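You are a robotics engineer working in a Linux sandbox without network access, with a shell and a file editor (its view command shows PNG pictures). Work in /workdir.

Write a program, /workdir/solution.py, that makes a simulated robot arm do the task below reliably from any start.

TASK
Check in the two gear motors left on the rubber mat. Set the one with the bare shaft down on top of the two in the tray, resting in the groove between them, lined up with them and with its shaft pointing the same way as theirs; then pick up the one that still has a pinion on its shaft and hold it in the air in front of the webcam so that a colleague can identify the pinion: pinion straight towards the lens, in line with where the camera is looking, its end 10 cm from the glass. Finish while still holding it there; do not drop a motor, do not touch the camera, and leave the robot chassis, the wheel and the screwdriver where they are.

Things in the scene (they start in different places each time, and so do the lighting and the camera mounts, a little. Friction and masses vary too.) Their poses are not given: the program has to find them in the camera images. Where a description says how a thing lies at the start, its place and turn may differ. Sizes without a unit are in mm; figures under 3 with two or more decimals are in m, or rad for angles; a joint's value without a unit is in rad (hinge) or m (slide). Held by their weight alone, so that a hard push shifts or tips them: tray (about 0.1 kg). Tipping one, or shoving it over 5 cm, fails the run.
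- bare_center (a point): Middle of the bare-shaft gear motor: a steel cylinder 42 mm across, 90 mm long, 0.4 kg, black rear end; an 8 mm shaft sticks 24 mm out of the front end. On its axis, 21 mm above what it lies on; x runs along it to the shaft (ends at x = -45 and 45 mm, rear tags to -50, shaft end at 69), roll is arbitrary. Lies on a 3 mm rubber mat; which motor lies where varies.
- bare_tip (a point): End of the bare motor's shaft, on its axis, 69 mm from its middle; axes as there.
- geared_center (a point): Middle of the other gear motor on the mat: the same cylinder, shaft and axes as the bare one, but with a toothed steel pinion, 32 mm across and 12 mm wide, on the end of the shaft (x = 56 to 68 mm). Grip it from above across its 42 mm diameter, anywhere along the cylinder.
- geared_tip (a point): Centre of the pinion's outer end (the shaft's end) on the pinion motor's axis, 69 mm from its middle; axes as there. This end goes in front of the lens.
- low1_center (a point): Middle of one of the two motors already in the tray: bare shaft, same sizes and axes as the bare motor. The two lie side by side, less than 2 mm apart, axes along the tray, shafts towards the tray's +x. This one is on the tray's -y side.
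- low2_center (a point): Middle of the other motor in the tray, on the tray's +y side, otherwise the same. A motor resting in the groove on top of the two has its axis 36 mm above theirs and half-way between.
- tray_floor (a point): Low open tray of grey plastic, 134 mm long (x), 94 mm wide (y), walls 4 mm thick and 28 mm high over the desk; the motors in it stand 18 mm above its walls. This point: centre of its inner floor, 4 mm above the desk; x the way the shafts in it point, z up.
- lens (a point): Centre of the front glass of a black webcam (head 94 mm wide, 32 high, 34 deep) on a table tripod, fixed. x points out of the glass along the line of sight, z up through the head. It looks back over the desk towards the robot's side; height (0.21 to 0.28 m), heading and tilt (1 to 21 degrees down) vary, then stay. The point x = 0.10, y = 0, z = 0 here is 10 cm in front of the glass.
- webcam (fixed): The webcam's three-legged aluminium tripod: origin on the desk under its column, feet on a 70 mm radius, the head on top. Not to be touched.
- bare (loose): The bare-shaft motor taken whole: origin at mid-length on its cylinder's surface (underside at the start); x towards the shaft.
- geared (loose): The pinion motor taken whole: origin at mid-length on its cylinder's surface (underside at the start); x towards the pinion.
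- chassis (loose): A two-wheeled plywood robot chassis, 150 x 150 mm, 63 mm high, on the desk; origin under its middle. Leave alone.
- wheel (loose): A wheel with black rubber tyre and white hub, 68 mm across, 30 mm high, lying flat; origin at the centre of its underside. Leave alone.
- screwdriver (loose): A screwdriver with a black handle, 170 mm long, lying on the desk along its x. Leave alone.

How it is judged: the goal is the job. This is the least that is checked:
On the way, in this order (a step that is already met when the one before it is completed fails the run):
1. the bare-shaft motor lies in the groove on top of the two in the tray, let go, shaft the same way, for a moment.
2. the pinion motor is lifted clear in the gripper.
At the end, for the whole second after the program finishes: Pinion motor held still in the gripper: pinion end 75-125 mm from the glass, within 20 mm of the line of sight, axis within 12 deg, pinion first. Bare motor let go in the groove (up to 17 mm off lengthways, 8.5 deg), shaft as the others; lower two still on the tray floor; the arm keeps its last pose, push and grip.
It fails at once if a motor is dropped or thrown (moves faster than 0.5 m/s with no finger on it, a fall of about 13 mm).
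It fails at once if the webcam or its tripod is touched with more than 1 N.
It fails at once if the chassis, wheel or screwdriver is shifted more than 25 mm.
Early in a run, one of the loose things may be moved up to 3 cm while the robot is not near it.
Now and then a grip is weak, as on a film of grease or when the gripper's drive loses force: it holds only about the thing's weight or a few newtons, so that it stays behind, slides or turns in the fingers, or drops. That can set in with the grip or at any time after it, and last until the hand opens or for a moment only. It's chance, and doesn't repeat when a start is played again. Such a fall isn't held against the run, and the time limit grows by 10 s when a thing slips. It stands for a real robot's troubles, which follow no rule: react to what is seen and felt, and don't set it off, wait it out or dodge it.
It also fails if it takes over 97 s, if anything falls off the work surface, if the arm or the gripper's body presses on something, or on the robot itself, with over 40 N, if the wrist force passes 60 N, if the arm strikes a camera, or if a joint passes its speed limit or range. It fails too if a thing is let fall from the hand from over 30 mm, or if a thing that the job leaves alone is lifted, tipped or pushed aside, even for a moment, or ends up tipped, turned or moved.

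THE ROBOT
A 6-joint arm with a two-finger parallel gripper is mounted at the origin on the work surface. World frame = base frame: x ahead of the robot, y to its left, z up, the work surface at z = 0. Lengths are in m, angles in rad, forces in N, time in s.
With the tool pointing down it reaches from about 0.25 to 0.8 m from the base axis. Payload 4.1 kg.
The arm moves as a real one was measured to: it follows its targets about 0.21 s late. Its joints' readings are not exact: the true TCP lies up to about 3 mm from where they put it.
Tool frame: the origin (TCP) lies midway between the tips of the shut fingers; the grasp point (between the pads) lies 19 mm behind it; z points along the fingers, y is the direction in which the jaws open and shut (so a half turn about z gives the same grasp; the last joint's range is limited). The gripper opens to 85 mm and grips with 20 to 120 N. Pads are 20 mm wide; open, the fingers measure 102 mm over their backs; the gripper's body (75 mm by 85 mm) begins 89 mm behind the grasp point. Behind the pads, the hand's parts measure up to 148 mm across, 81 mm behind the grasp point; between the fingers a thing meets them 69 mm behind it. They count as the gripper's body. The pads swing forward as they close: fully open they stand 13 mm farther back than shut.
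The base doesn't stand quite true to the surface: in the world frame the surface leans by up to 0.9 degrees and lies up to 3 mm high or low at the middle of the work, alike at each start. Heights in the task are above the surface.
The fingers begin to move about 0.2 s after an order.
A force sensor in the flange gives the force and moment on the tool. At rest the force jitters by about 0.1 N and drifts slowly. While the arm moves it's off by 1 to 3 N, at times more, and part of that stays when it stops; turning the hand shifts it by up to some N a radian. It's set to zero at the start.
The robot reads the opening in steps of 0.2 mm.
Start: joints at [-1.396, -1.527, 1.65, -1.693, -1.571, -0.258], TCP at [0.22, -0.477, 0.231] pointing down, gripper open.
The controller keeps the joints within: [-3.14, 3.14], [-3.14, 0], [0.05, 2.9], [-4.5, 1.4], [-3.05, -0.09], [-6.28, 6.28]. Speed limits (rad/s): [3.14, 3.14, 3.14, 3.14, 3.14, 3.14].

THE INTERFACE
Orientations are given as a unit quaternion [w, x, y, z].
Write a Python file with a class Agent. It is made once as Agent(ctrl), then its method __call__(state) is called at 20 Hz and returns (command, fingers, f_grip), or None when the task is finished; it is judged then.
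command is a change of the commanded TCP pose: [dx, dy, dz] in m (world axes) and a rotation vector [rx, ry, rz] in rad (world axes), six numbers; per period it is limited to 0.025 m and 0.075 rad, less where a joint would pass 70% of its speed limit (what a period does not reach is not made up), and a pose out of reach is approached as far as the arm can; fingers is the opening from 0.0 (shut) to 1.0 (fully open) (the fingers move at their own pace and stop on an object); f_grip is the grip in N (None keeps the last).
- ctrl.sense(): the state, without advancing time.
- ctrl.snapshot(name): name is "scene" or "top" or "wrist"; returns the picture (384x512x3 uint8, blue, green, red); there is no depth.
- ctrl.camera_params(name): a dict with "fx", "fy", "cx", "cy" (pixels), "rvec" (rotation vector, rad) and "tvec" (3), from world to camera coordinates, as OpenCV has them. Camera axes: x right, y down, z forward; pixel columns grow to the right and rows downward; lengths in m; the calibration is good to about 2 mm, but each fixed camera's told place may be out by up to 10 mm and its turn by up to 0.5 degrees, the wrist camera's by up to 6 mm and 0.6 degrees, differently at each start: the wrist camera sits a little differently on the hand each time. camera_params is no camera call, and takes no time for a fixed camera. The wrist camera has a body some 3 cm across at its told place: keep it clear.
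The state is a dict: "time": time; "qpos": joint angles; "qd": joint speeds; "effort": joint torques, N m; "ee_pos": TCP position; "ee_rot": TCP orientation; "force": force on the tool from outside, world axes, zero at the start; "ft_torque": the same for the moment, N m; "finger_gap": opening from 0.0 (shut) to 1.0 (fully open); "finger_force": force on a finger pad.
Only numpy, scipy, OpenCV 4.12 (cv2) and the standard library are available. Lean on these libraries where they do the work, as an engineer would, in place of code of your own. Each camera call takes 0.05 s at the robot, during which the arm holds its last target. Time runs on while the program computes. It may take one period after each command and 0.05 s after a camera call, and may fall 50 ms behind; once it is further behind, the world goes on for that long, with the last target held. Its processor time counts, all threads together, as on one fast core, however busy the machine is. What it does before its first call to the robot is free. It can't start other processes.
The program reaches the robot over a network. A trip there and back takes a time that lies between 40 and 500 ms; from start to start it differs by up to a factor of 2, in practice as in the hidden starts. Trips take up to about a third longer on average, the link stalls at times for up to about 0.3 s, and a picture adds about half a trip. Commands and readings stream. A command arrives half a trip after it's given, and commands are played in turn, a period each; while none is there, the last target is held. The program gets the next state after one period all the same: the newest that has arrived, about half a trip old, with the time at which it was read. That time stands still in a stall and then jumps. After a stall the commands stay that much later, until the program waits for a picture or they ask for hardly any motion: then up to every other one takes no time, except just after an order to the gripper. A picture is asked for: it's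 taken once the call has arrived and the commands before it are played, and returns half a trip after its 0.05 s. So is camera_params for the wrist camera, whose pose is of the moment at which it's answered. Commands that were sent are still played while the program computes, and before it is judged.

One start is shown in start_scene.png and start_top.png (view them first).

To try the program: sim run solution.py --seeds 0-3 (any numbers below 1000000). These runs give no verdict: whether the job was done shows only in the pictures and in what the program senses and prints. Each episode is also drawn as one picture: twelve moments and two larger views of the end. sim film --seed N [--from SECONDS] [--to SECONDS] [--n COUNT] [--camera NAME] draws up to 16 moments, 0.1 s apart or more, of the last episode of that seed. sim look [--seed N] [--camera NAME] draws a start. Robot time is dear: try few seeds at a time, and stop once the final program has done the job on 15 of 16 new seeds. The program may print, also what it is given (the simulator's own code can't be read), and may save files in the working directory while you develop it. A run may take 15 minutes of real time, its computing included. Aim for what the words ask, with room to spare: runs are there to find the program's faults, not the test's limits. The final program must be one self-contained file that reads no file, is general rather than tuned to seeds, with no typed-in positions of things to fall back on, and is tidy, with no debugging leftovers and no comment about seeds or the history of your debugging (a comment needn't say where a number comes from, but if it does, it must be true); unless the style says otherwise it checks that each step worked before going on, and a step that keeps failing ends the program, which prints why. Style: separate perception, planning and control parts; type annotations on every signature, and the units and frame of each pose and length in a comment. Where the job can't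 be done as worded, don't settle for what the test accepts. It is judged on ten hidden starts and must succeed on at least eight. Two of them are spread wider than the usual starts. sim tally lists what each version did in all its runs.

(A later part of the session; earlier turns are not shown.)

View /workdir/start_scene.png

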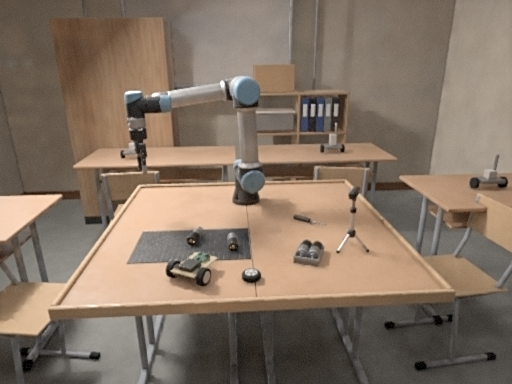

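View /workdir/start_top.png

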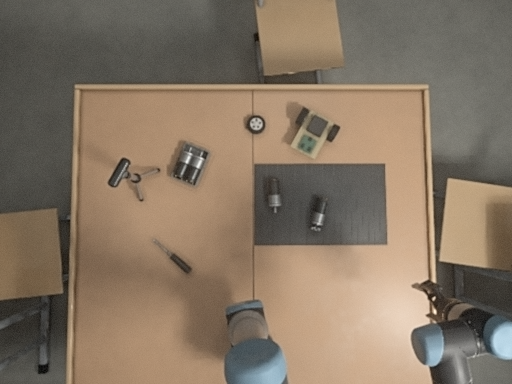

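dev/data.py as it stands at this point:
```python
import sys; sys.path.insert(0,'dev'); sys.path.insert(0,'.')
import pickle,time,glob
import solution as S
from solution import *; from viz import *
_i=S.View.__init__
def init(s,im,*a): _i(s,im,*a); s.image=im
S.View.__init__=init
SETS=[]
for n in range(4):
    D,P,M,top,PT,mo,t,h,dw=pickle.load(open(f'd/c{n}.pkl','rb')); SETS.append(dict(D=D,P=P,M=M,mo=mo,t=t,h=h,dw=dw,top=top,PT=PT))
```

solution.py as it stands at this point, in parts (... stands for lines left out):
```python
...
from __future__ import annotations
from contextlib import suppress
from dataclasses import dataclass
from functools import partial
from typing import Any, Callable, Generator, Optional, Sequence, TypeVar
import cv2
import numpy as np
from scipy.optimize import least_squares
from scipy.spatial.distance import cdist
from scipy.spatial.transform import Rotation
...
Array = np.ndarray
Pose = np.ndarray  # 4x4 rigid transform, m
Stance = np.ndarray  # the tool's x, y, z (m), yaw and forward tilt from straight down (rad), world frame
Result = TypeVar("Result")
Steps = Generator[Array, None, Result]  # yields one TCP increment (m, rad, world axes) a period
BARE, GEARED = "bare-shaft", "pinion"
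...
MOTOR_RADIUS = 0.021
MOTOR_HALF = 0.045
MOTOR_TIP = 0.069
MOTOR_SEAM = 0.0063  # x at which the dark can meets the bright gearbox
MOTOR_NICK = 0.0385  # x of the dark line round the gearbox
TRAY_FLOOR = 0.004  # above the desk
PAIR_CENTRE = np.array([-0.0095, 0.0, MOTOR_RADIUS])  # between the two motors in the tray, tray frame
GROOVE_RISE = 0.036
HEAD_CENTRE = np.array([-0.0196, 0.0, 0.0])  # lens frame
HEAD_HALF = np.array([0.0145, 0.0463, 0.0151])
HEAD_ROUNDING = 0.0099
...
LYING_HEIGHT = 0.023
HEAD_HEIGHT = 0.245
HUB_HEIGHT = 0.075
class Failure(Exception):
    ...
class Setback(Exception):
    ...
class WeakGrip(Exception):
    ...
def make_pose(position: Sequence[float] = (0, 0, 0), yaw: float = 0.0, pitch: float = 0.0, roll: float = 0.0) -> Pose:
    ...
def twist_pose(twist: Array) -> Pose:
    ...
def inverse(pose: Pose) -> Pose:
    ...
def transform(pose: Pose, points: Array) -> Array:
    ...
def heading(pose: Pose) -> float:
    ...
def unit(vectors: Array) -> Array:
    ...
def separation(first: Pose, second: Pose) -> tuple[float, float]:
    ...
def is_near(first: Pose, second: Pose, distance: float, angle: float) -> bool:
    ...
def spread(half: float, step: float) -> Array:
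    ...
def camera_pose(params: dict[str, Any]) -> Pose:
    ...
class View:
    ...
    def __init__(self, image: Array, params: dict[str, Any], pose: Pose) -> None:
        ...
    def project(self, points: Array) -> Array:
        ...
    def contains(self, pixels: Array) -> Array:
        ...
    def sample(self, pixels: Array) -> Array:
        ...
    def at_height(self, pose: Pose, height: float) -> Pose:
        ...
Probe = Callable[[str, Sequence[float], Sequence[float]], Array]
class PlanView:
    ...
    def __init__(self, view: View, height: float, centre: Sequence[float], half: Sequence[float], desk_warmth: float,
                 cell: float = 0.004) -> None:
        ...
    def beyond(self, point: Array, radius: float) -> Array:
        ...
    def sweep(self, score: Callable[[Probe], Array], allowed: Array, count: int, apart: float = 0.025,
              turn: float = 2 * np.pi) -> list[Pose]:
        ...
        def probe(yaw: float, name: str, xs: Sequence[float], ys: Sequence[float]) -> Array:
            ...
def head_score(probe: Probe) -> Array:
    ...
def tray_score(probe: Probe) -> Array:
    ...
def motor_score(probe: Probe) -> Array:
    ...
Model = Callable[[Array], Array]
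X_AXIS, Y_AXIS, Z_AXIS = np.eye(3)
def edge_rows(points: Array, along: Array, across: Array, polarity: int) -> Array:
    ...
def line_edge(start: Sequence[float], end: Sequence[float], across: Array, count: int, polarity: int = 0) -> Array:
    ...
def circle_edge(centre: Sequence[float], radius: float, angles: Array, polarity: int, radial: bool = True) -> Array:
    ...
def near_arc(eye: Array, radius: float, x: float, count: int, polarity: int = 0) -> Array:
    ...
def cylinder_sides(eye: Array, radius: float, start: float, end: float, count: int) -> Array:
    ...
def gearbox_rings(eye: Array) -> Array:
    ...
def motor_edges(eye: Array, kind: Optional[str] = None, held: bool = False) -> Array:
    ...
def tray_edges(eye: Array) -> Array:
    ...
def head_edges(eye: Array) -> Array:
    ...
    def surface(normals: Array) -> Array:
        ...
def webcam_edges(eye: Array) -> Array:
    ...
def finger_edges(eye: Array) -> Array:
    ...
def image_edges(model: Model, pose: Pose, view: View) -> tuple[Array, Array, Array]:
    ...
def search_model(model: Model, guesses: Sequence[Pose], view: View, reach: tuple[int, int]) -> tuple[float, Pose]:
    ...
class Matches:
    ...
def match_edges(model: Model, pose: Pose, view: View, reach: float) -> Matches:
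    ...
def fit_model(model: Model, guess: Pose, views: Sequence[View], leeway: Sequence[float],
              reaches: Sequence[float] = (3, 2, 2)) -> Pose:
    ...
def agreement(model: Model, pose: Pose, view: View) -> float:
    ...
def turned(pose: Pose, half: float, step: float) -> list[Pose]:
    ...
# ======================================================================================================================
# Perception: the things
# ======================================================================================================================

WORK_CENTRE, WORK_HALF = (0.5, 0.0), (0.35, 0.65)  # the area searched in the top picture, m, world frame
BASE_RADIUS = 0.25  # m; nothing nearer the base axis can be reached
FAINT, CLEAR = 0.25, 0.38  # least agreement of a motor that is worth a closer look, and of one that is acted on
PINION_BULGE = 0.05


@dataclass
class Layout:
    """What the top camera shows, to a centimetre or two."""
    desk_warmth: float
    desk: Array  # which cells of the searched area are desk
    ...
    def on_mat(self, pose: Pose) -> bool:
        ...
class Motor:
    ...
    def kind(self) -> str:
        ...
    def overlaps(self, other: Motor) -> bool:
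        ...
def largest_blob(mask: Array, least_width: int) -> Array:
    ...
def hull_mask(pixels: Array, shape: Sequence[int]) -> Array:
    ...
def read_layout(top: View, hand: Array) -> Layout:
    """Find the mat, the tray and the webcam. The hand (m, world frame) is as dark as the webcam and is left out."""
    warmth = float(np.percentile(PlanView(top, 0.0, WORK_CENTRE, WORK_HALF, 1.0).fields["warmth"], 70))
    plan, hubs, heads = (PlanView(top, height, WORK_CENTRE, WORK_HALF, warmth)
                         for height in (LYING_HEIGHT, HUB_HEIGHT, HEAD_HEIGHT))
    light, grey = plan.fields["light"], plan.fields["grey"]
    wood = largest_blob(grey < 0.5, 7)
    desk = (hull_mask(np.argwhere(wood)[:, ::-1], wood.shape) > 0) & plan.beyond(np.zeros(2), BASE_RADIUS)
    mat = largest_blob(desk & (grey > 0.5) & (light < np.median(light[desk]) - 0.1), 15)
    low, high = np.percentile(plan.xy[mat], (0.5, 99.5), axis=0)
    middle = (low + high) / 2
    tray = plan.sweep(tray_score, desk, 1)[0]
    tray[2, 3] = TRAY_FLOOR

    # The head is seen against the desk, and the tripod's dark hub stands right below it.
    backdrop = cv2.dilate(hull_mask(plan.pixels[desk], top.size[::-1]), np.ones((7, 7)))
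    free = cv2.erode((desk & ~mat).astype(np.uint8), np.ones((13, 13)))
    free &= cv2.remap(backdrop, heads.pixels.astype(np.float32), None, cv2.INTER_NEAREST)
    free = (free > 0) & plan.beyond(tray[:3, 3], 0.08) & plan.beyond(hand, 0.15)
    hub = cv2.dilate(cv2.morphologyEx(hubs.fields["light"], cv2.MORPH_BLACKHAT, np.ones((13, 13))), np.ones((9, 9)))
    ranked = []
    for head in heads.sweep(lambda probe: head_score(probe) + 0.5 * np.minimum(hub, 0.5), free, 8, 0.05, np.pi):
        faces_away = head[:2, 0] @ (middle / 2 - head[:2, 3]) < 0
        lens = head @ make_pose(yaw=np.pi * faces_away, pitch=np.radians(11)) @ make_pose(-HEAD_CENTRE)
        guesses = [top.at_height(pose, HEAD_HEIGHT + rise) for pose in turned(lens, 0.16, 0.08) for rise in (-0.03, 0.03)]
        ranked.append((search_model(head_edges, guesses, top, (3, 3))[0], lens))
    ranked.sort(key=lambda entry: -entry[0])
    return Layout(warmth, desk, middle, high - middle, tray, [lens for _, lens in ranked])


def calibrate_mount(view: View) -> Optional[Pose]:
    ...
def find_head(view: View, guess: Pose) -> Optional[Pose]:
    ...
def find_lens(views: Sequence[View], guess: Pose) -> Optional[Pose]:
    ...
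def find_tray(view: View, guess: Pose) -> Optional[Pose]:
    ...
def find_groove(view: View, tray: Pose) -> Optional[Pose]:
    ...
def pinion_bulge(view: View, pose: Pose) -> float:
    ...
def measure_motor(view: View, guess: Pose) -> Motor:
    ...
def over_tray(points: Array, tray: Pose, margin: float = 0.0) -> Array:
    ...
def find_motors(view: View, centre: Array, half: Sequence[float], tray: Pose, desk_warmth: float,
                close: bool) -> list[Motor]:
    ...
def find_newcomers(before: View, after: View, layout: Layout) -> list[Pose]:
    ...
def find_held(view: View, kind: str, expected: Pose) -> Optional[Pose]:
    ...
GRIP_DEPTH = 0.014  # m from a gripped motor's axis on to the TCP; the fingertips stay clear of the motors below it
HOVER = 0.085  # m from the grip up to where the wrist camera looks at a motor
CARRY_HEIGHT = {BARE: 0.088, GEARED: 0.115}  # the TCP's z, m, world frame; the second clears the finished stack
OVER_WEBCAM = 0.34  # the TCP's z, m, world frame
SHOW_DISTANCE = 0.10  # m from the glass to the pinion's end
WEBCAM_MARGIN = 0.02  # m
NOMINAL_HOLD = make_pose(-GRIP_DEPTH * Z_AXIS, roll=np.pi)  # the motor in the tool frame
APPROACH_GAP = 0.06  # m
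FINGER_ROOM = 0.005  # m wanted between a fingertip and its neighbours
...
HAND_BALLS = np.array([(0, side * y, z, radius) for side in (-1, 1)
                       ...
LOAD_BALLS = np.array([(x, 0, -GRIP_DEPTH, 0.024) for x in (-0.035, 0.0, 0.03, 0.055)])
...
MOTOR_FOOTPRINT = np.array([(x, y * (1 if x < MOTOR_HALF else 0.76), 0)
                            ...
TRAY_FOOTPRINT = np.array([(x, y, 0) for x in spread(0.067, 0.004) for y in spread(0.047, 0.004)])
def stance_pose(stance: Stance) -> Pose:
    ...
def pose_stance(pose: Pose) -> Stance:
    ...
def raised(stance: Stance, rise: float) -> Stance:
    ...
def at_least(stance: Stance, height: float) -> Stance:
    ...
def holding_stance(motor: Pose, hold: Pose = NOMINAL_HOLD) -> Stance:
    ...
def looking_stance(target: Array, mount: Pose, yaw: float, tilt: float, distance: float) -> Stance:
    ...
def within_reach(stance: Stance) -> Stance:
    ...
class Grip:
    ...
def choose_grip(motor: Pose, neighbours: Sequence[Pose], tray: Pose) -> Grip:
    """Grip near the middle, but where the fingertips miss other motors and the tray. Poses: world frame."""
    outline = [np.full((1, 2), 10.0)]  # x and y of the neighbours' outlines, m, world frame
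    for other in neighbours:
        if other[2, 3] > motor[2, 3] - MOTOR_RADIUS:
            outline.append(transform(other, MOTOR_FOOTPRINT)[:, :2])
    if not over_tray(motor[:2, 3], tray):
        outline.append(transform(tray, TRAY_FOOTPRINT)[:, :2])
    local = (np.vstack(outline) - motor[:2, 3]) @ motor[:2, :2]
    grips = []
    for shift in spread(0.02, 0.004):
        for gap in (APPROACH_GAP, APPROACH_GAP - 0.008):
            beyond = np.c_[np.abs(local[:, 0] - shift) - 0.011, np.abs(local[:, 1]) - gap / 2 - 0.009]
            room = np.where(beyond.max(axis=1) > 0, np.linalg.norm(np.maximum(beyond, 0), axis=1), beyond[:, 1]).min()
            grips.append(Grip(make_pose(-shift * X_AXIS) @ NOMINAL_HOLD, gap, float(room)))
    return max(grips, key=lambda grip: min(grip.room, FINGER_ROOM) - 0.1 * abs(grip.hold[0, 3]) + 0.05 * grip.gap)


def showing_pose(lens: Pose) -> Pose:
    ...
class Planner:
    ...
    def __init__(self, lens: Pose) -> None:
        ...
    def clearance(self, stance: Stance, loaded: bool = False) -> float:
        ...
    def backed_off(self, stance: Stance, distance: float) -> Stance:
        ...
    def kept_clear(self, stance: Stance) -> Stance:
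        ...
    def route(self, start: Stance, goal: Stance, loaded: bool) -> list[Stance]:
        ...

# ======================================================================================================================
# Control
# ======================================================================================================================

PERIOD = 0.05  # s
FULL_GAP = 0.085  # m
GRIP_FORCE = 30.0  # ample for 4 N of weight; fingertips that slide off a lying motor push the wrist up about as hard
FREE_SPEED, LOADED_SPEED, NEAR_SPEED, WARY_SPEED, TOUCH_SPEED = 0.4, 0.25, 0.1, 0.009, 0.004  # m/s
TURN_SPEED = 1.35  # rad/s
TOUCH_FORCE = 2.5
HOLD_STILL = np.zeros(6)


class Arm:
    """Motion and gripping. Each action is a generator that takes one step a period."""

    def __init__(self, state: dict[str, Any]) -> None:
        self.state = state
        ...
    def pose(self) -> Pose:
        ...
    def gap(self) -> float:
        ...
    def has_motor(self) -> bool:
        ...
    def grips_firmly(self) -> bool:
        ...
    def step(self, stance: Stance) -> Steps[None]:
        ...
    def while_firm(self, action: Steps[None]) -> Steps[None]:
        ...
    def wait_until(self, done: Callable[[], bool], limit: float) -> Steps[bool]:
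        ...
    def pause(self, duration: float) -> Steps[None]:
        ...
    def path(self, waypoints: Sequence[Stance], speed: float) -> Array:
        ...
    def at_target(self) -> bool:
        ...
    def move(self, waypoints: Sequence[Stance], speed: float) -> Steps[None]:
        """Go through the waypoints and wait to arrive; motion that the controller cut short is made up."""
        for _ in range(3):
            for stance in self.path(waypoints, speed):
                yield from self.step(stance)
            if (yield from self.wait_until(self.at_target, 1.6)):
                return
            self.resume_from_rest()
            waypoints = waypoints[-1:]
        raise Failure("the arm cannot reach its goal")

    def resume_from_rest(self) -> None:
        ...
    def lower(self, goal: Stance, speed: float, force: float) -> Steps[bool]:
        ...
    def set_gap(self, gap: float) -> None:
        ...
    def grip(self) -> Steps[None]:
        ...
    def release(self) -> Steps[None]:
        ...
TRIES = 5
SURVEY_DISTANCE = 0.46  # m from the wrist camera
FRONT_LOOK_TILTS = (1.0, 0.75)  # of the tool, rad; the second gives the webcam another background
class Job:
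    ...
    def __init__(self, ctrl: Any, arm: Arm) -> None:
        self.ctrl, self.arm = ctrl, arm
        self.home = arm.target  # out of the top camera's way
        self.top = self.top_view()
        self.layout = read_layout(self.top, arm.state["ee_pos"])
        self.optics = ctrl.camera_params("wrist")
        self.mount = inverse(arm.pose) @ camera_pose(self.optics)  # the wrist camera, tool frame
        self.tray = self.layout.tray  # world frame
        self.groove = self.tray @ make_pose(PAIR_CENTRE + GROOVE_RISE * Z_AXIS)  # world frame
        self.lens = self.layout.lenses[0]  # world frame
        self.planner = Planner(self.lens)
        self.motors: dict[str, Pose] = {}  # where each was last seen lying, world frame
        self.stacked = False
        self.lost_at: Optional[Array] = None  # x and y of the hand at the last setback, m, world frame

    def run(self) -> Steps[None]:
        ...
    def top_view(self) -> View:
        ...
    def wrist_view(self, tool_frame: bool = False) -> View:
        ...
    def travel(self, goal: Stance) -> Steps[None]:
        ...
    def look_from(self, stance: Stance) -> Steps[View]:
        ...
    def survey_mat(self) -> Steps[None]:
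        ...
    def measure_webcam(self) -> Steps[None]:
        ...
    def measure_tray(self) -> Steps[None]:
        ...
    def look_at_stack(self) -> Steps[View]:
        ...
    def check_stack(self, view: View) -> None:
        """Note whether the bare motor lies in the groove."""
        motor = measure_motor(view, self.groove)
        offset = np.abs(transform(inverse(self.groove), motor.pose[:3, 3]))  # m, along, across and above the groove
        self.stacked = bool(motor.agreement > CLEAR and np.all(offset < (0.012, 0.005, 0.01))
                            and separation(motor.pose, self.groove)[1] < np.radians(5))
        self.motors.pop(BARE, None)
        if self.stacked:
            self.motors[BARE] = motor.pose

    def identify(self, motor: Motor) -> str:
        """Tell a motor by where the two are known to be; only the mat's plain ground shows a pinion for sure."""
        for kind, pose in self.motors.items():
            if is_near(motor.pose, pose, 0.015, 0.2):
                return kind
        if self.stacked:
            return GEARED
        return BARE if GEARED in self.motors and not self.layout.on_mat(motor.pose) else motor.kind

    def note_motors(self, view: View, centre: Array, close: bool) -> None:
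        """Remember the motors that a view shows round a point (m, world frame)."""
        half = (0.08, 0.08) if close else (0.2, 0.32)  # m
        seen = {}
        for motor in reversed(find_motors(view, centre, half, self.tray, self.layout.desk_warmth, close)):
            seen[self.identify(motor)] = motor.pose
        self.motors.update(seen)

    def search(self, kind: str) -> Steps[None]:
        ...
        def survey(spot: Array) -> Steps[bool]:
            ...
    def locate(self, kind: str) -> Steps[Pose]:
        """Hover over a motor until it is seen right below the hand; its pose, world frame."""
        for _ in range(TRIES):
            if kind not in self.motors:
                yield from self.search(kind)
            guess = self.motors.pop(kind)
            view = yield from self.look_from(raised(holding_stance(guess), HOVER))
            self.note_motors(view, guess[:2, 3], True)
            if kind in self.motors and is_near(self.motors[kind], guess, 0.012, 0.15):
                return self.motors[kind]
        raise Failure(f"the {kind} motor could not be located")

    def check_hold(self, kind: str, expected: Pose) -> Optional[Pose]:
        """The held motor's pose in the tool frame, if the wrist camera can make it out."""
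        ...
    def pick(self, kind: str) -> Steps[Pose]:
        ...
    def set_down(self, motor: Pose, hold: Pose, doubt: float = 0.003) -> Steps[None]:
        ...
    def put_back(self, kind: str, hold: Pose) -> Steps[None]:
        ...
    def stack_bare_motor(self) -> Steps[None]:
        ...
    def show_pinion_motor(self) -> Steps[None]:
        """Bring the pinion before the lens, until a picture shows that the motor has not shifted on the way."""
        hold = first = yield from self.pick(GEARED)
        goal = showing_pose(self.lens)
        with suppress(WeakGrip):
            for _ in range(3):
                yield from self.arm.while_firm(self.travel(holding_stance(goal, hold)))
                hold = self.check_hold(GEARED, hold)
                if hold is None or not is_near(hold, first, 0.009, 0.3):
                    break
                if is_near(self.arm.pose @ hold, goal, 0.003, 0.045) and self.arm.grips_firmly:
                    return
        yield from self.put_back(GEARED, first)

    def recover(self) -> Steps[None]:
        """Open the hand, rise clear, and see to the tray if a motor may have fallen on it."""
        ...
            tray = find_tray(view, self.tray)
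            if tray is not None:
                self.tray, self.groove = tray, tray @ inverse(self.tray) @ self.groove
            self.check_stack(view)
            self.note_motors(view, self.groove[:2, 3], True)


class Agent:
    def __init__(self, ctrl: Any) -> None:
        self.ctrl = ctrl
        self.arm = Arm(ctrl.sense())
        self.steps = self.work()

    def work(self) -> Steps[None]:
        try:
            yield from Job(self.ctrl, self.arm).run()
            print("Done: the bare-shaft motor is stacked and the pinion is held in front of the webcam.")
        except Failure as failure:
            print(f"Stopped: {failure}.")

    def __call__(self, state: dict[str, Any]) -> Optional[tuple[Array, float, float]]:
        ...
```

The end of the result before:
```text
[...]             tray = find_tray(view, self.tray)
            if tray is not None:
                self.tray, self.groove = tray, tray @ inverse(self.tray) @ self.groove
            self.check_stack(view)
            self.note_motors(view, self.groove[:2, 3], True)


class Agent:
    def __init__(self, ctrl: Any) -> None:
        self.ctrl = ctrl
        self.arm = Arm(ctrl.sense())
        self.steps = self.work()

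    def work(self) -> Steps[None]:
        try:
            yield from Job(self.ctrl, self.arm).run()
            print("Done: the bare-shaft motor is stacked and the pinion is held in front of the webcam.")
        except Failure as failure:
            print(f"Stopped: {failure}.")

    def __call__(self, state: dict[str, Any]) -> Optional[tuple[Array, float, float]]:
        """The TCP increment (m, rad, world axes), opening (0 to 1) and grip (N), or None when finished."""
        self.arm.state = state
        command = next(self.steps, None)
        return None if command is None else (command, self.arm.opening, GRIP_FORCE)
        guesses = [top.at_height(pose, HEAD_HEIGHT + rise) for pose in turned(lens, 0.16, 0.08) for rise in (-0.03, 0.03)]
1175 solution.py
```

```bash
cd /workdir; cat > dev/t16.py <<'E'
from data import *
o={BARE:[],GEARED:[]}
for k in range(2,23):
  for n,t,a,r in pickle.load(open(f'd/r{k}.pkl','rb'))['calls']:
    if n=='find_held':
        v=View(*a[0][1:]); other=GEARED if a[1]==BARE else BARE
        w=find_held(v,other,a[2]) if t%5<1 else r
        o[a[1]].append(agreement(partial(motor_edges,kind=GEARED,held=True),w,v)-agreement(partial(motor_edges,kind=BARE,held=True),w,v) if w is not None else np.nan)
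for k in o: print(k,np.sort(o[k]).round(2))
E
python3 dev/t16.py; grep -c '^$' solution.py; grep -E '^(def|class) ' solution.py | sort | uniq -d
```

```text
bare-shaft [-0.25 -0.23 -0.23 -0.21 -0.21 -0.21 -0.21 -0.21 -0.21 -0.2  -0.2  -0.2  -0.2  -0.2  -0.19 -0.19 -0.19 -0.19 -0.18 -0.18 -0.18 -0.18 -0.18 -0.18 -0.17 -0.17 -0.17 -0.17 -0.17 -0.16 -0.16 -0.16 -0.16
 -0.16 -0.16 -0.15 -0.15 -0.14 -0.13 -0.13 -0.12 -0.12   nan]
pinion [-0.12 -0.09 -0.06 -0.06 -0.05 -0.04 -0.04 -0.04 -0.04 -0.04 -0.04 -0.04 -0.03 -0.03 -0.03 -0.03 -0.03 -0.03 -0.03 -0.02 -0.02 -0.02 -0.01 -0.01 -0.   -0.   -0.    0.    0.    0.    0.01  0.01  0.02
  0.02  0.02  0.02  0.02  0.03  0.03  0.03  0.03  0.03  0.05]
224
```

```bash
cd /workdir; cat > dev/t16.py <<'E'
from data import *
o={BARE:[],GEARED:[]}
def pin(eye): return np.vstack([near_arc(eye,.015,.056,10)[[0,1,2,7,8,9]],near_arc(eye,.015,.068,10)[[0,1,2,7,8,9]]])
for k in range(2,23):
  prev=None
  for n,t,a,r in pickle.load(open(f'd/r{k}.pkl','rb'))['calls']:
    if n=='find_held' and prev!='find_held':
        v=View(*a[0][1:]); o[a[1]].append((pinion_bulge(v,r),agreement(pin,r,v)))
    prev=n
for k in o: print(k,np.sort(o[k],axis=0).T.round(2))
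E
python3 dev/t16.py
```

```text
bare-shaft [[ 0.    0.    0.    0.    0.    0.    0.01  0.01  0.01  0.01  0.01  0.01  0.01  0.01  0.01  0.01  0.01  0.01  0.01  0.01  0.01  0.02  0.06]
 [-0.16 -0.12 -0.11 -0.09 -0.09 -0.08 -0.08 -0.07 -0.06 -0.05 -0.02 -0.01 -0.01 -0.01  0.04  0.05  0.07  0.1   0.1   0.11  0.11  0.12  0.48]]
pinion [[0.06 0.06 0.07 0.07 0.09 0.09 0.1  0.12 0.12 0.17 0.19 0.19 0.2  0.21 0.22 0.23 0.24 0.25 0.25 0.26 0.39 0.53]
 [0.17 0.22 0.22 0.3  0.3  0.32 0.32 0.34 0.36 0.37 0.38 0.39 0.39 0.4  0.42 0.42 0.43 0.49 0.51 0.58 0.59 0.83]]
```

```bash
cd /workdir; python3 - <<'E'
s=open('solution.py').read()
def R(a,b):
    global s
    assert s.count(a)==1,a
    s=s.replace(a,b)
def B(a,b,new):
    global s
    i=s.index(a); j=s.index(b,i); s=s[:i]+new+s[j:]
R("HOLD_STILL = np.zeros(6)\n","")
R("TOUCH_FORCE = 2.5\n","TOUCH_FORCE = 2.5  # N\n")
R("GRIP_FORCE = 30.0  # ample for 4 N of weight; fingertips that slide off a lying motor push the wrist up about as hard","GRIP_FORCE = 30.0  # N; ample for a motor, and low because fingertips that slide off one wedge the wrist upwards")
R("        guesses = [top.at_height(pose, HEAD_HEIGHT + rise) for pose in turned(lens, 0.16, 0.08) for rise in (-0.03, 0.03)]\n","        guesses = [top.at_height(pose, HEAD_HEIGHT + rise)\n                   for pose in turned(lens, 0.16, 0.08) for rise in (-0.03, 0.03)]\n")
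R("PINION_BULGE = 0.05\n","PINION_BULGE = 0.05  # a difference in the logarithm of brightness\n")
R("    outline = [np.full((1, 2), 10.0)]  # x and y of the neighbours' outlines, m, world frame\n","    outline = [np.zeros((1, 2))]  # x and y of what is in the way, starting with the robot's base; m, world frame\n")
R('''            self.resume_from_rest()
''','''            yield from self.wait_until(lambda: np.abs(self.state["qd"]).max() < 0.02, 1.5)
            self.resume_from_rest()
''')
B("    def identify(","    def note_motors",'''    def identify(self, motor: Motor) -> str:
        """Only the mat's plain ground shows a pinion for sure; elsewhere, go by where the two are known to be."""
        if self.stacked:
            return BARE if is_near(motor.pose, self.groove, 0.02, 0.2) else GEARED
        if GEARED in self.motors and not self.layout.on_mat(motor.pose):
            return GEARED if is_near(motor.pose, self.motors[GEARED], 0.035, 0.4) else BARE
        return motor.kind

''')
R('''            seen[self.identify(motor)] = motor.pose
''','''            if close or not any(is_near(motor.pose, mirage, 0.02, 0.3) for mirage in self.mirages):
                seen[self.identify(motor)] = motor.pose
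''')
R('''                return self.motors[kind]
''','''                return self.motors[kind]
            if kind not in self.motors and missed:
                self.mirages.append(guess)
            missed = missed or kind not in self.motors
''')
R('''below the hand; its pose, world frame."""
''','''below the hand; its pose, world frame."""
        missed = False
''')
R('''        self.stacked = False
''','''        self.mirages: list[Pose] = []  # what looked like a motor from afar but not from close by, world frame
        self.stacked = False
''')
R('''            self.motors[BARE] = motor.pose
''','''            self.motors[BARE] = motor.pose
            print(f"Stacked: {1000 * offset[0]:.1f} mm along and {1000 * offset[1]:.1f} mm across from the groove's "
                  f"middle, turned {np.degrees(turn):.1f} degrees.")
''')
R('''        self.stacked = bool(motor.agreement > CLEAR and np.all(offset < (0.012, 0.005, 0.01))
                            and separation(motor.pose, self.groove)[1] < np.radians(5))
''','''        turn = separation(motor.pose, self.groove)[1]
        self.stacked = bool(motor.agreement > CLEAR and np.all(offset < (0.012, 0.005, 0.01)) and turn < np.radians(5))
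''')
R('''                if is_near(self.arm.pose @ hold, goal, 0.003, 0.045) and self.arm.grips_firmly:
                    return
''','''                if is_near(self.arm.pose @ hold, goal, 0.003, 0.045) and self.arm.grips_firmly:
                    tip = transform(inverse(self.lens) @ self.arm.pose @ hold, MOTOR_TIP * X_AXIS)  # m, lens frame
                    print(f"On show: the pinion's end is {1000 * tip[0]:.0f} mm from the glass and "
                          f"{1000 * np.hypot(*tip[1:]):.1f} mm from the line of sight.")
                    return
''')
R('''print("Done: the bare-shaft motor is stacked and the pinion is held in front of the webcam.")''','''print("Done.")''')
R('''class Agent:
''','''class Agent:
    """Plays the job's steps, one a period."""

''')
open('solution.py','w').write(s)
E
awk 'length>120' solution.py; python3 -c "
import ast
t=ast.parse(open('solution.py').read())
for f in ast.walk(t):
    if isinstance(f,ast.FunctionDef) and (f.returns is None or any(a.annotation is None and a.arg!='self' for a in f.args.args)): print(f.name)
"; sim run solution.py --seeds 100-107
```

```text
seed 100: ran (47.27 s, 1.94 s of it while the program computed)
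  peaks (forces smoothed over 0.04 s; joint_speed as a share of its limit): {'wrist_N': 10.09, 'joint_speed': 0.48}
  printed:
    Stacked: 0.5 mm along and 0.6 mm across from the groove's middle, turned 0.3 degrees.
    On show: the pinion's end is 101 mm from the glass and 1.1 mm from the line of sight.
    Done.
seed 101: ran (57.03 s, 2.17 s of it while the program computed)
  peaks (forces smoothed over 0.04 s; joint_speed as a share of its limit): {'wrist_N': 35.97, 'joint_speed': 0.56}
  printed:
    Stacked: 0.2 mm along and 0.1 mm across from the groove's middle, turned 1.1 degrees.
    41.3 s: the motor slipped out of the fingers
    On show: the pinion's end is 100 mm from the glass and 0.4 mm from the line of sight.
    Done.
seed 102: ran (51.31 s, 1.61 s of it while the program computed)
  peaks (forces smoothed over 0.04 s; joint_speed as a share of its limit): {'wrist_N': 8.54, 'joint_speed': 0.57}
  printed:
    Stacked: 0.1 mm along and 1.1 mm across from the groove's middle, turned 0.7 degrees.
    On show: the pinion's end is 100 mm from the glass and 2.0 mm from the line of sight.
    Done.
seed 103: ran (49.06 s, 2.08 s of it while the program computed)
  peaks (forces smoothed over 0.04 s; joint_speed as a share of its limit): {'wrist_N': 16.83, 'joint_speed': 0.67}
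  printed:
    Stacked: 1.2 mm along and 0.3 mm across from the groove's middle, turned 0.2 degrees.
    On show: the pinion's end is 101 mm from the glass and 1.3 mm from the line of sight.
    Done.
seed 104: ran (54.61 s, 2.35 s of it while the program computed)
  peaks (forces smoothed over 0.04 s; joint_speed as a share of its limit): {'wrist_N': 26.18, 'joint_speed': 0.43}
  printed:
    Stacked: 0.5 mm along and 0.4 mm across from the groove's middle, turned 0.2 degrees.
    40.1 s: the motor slipped out of the fingers
    On show: the pinion's end is 100 mm from the glass and 0.4 mm from the line of sight.
    Done.
seed 105: ran (43.6 s, 1.8 s of it while the program computed)
  peaks (forces smoothed over 0.04 s; joint_speed as a share of its limit): {'wrist_N': 11.23, 'joint_speed': 0.6}
  printed:
    Stacked: 0.1 mm along and 0.5 mm across from the groove's middle, turned 0.8 degrees.
    On show: the pinion's end is 100 mm from the glass and 0.9 mm from the line of sight.
    Done.
seed 106: ran (60.21 s, 2.52 s of it while the program computed)
  peaks (forces smoothed over 0.04 s; joint_speed as a share of its limit): {'wrist_N': 14.29, 'joint_speed': 0.68}
  printed:
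    Stacked: 1.0 mm along and 0.5 mm across from the groove's middle, turned 0.8 degrees.
    On show: the pinion's end is 100 mm from the glass and 0.2 mm from the line of sight.
    Done.
seed 107: ran (55.68 s, 2.48 s of it while the program computed)
  peaks (forces smoothed over 0.04 s; joint_speed as a share of its limit): {'wrist_N': 15.27, 'joint_speed': 0.65}
  printed:
    Stacked: 0.7 mm along and 0.2 mm across from the groove's middle, turned 0.3 degrees.
    40.1 s: the motor slipped out of the fingers
    On show: the pinion's end is 101 mm from the glass and 1.9 mm from the line of sight.
    Done.
seed 100 drawn, picture: /workdir/pics/film_39_100.png
seed 101 drawn, picture: /workdir/pics/film_39_101.png
seed 102 drawn, picture: /workdir/pics/film_39_102.png
seed 103 drawn, picture: /workdir/pics/film_39_103.png
seed 104 drawn, picture: /workdir/pics/film_39_104.png
seed 105 drawn, picture: /workdir/pics/film_39_105.png
seed 106 drawn, picture: /workdir/pics/film_39_106.png
seed 107 drawn, picture: /workdir/pics/film_39_107.png
8 run
```

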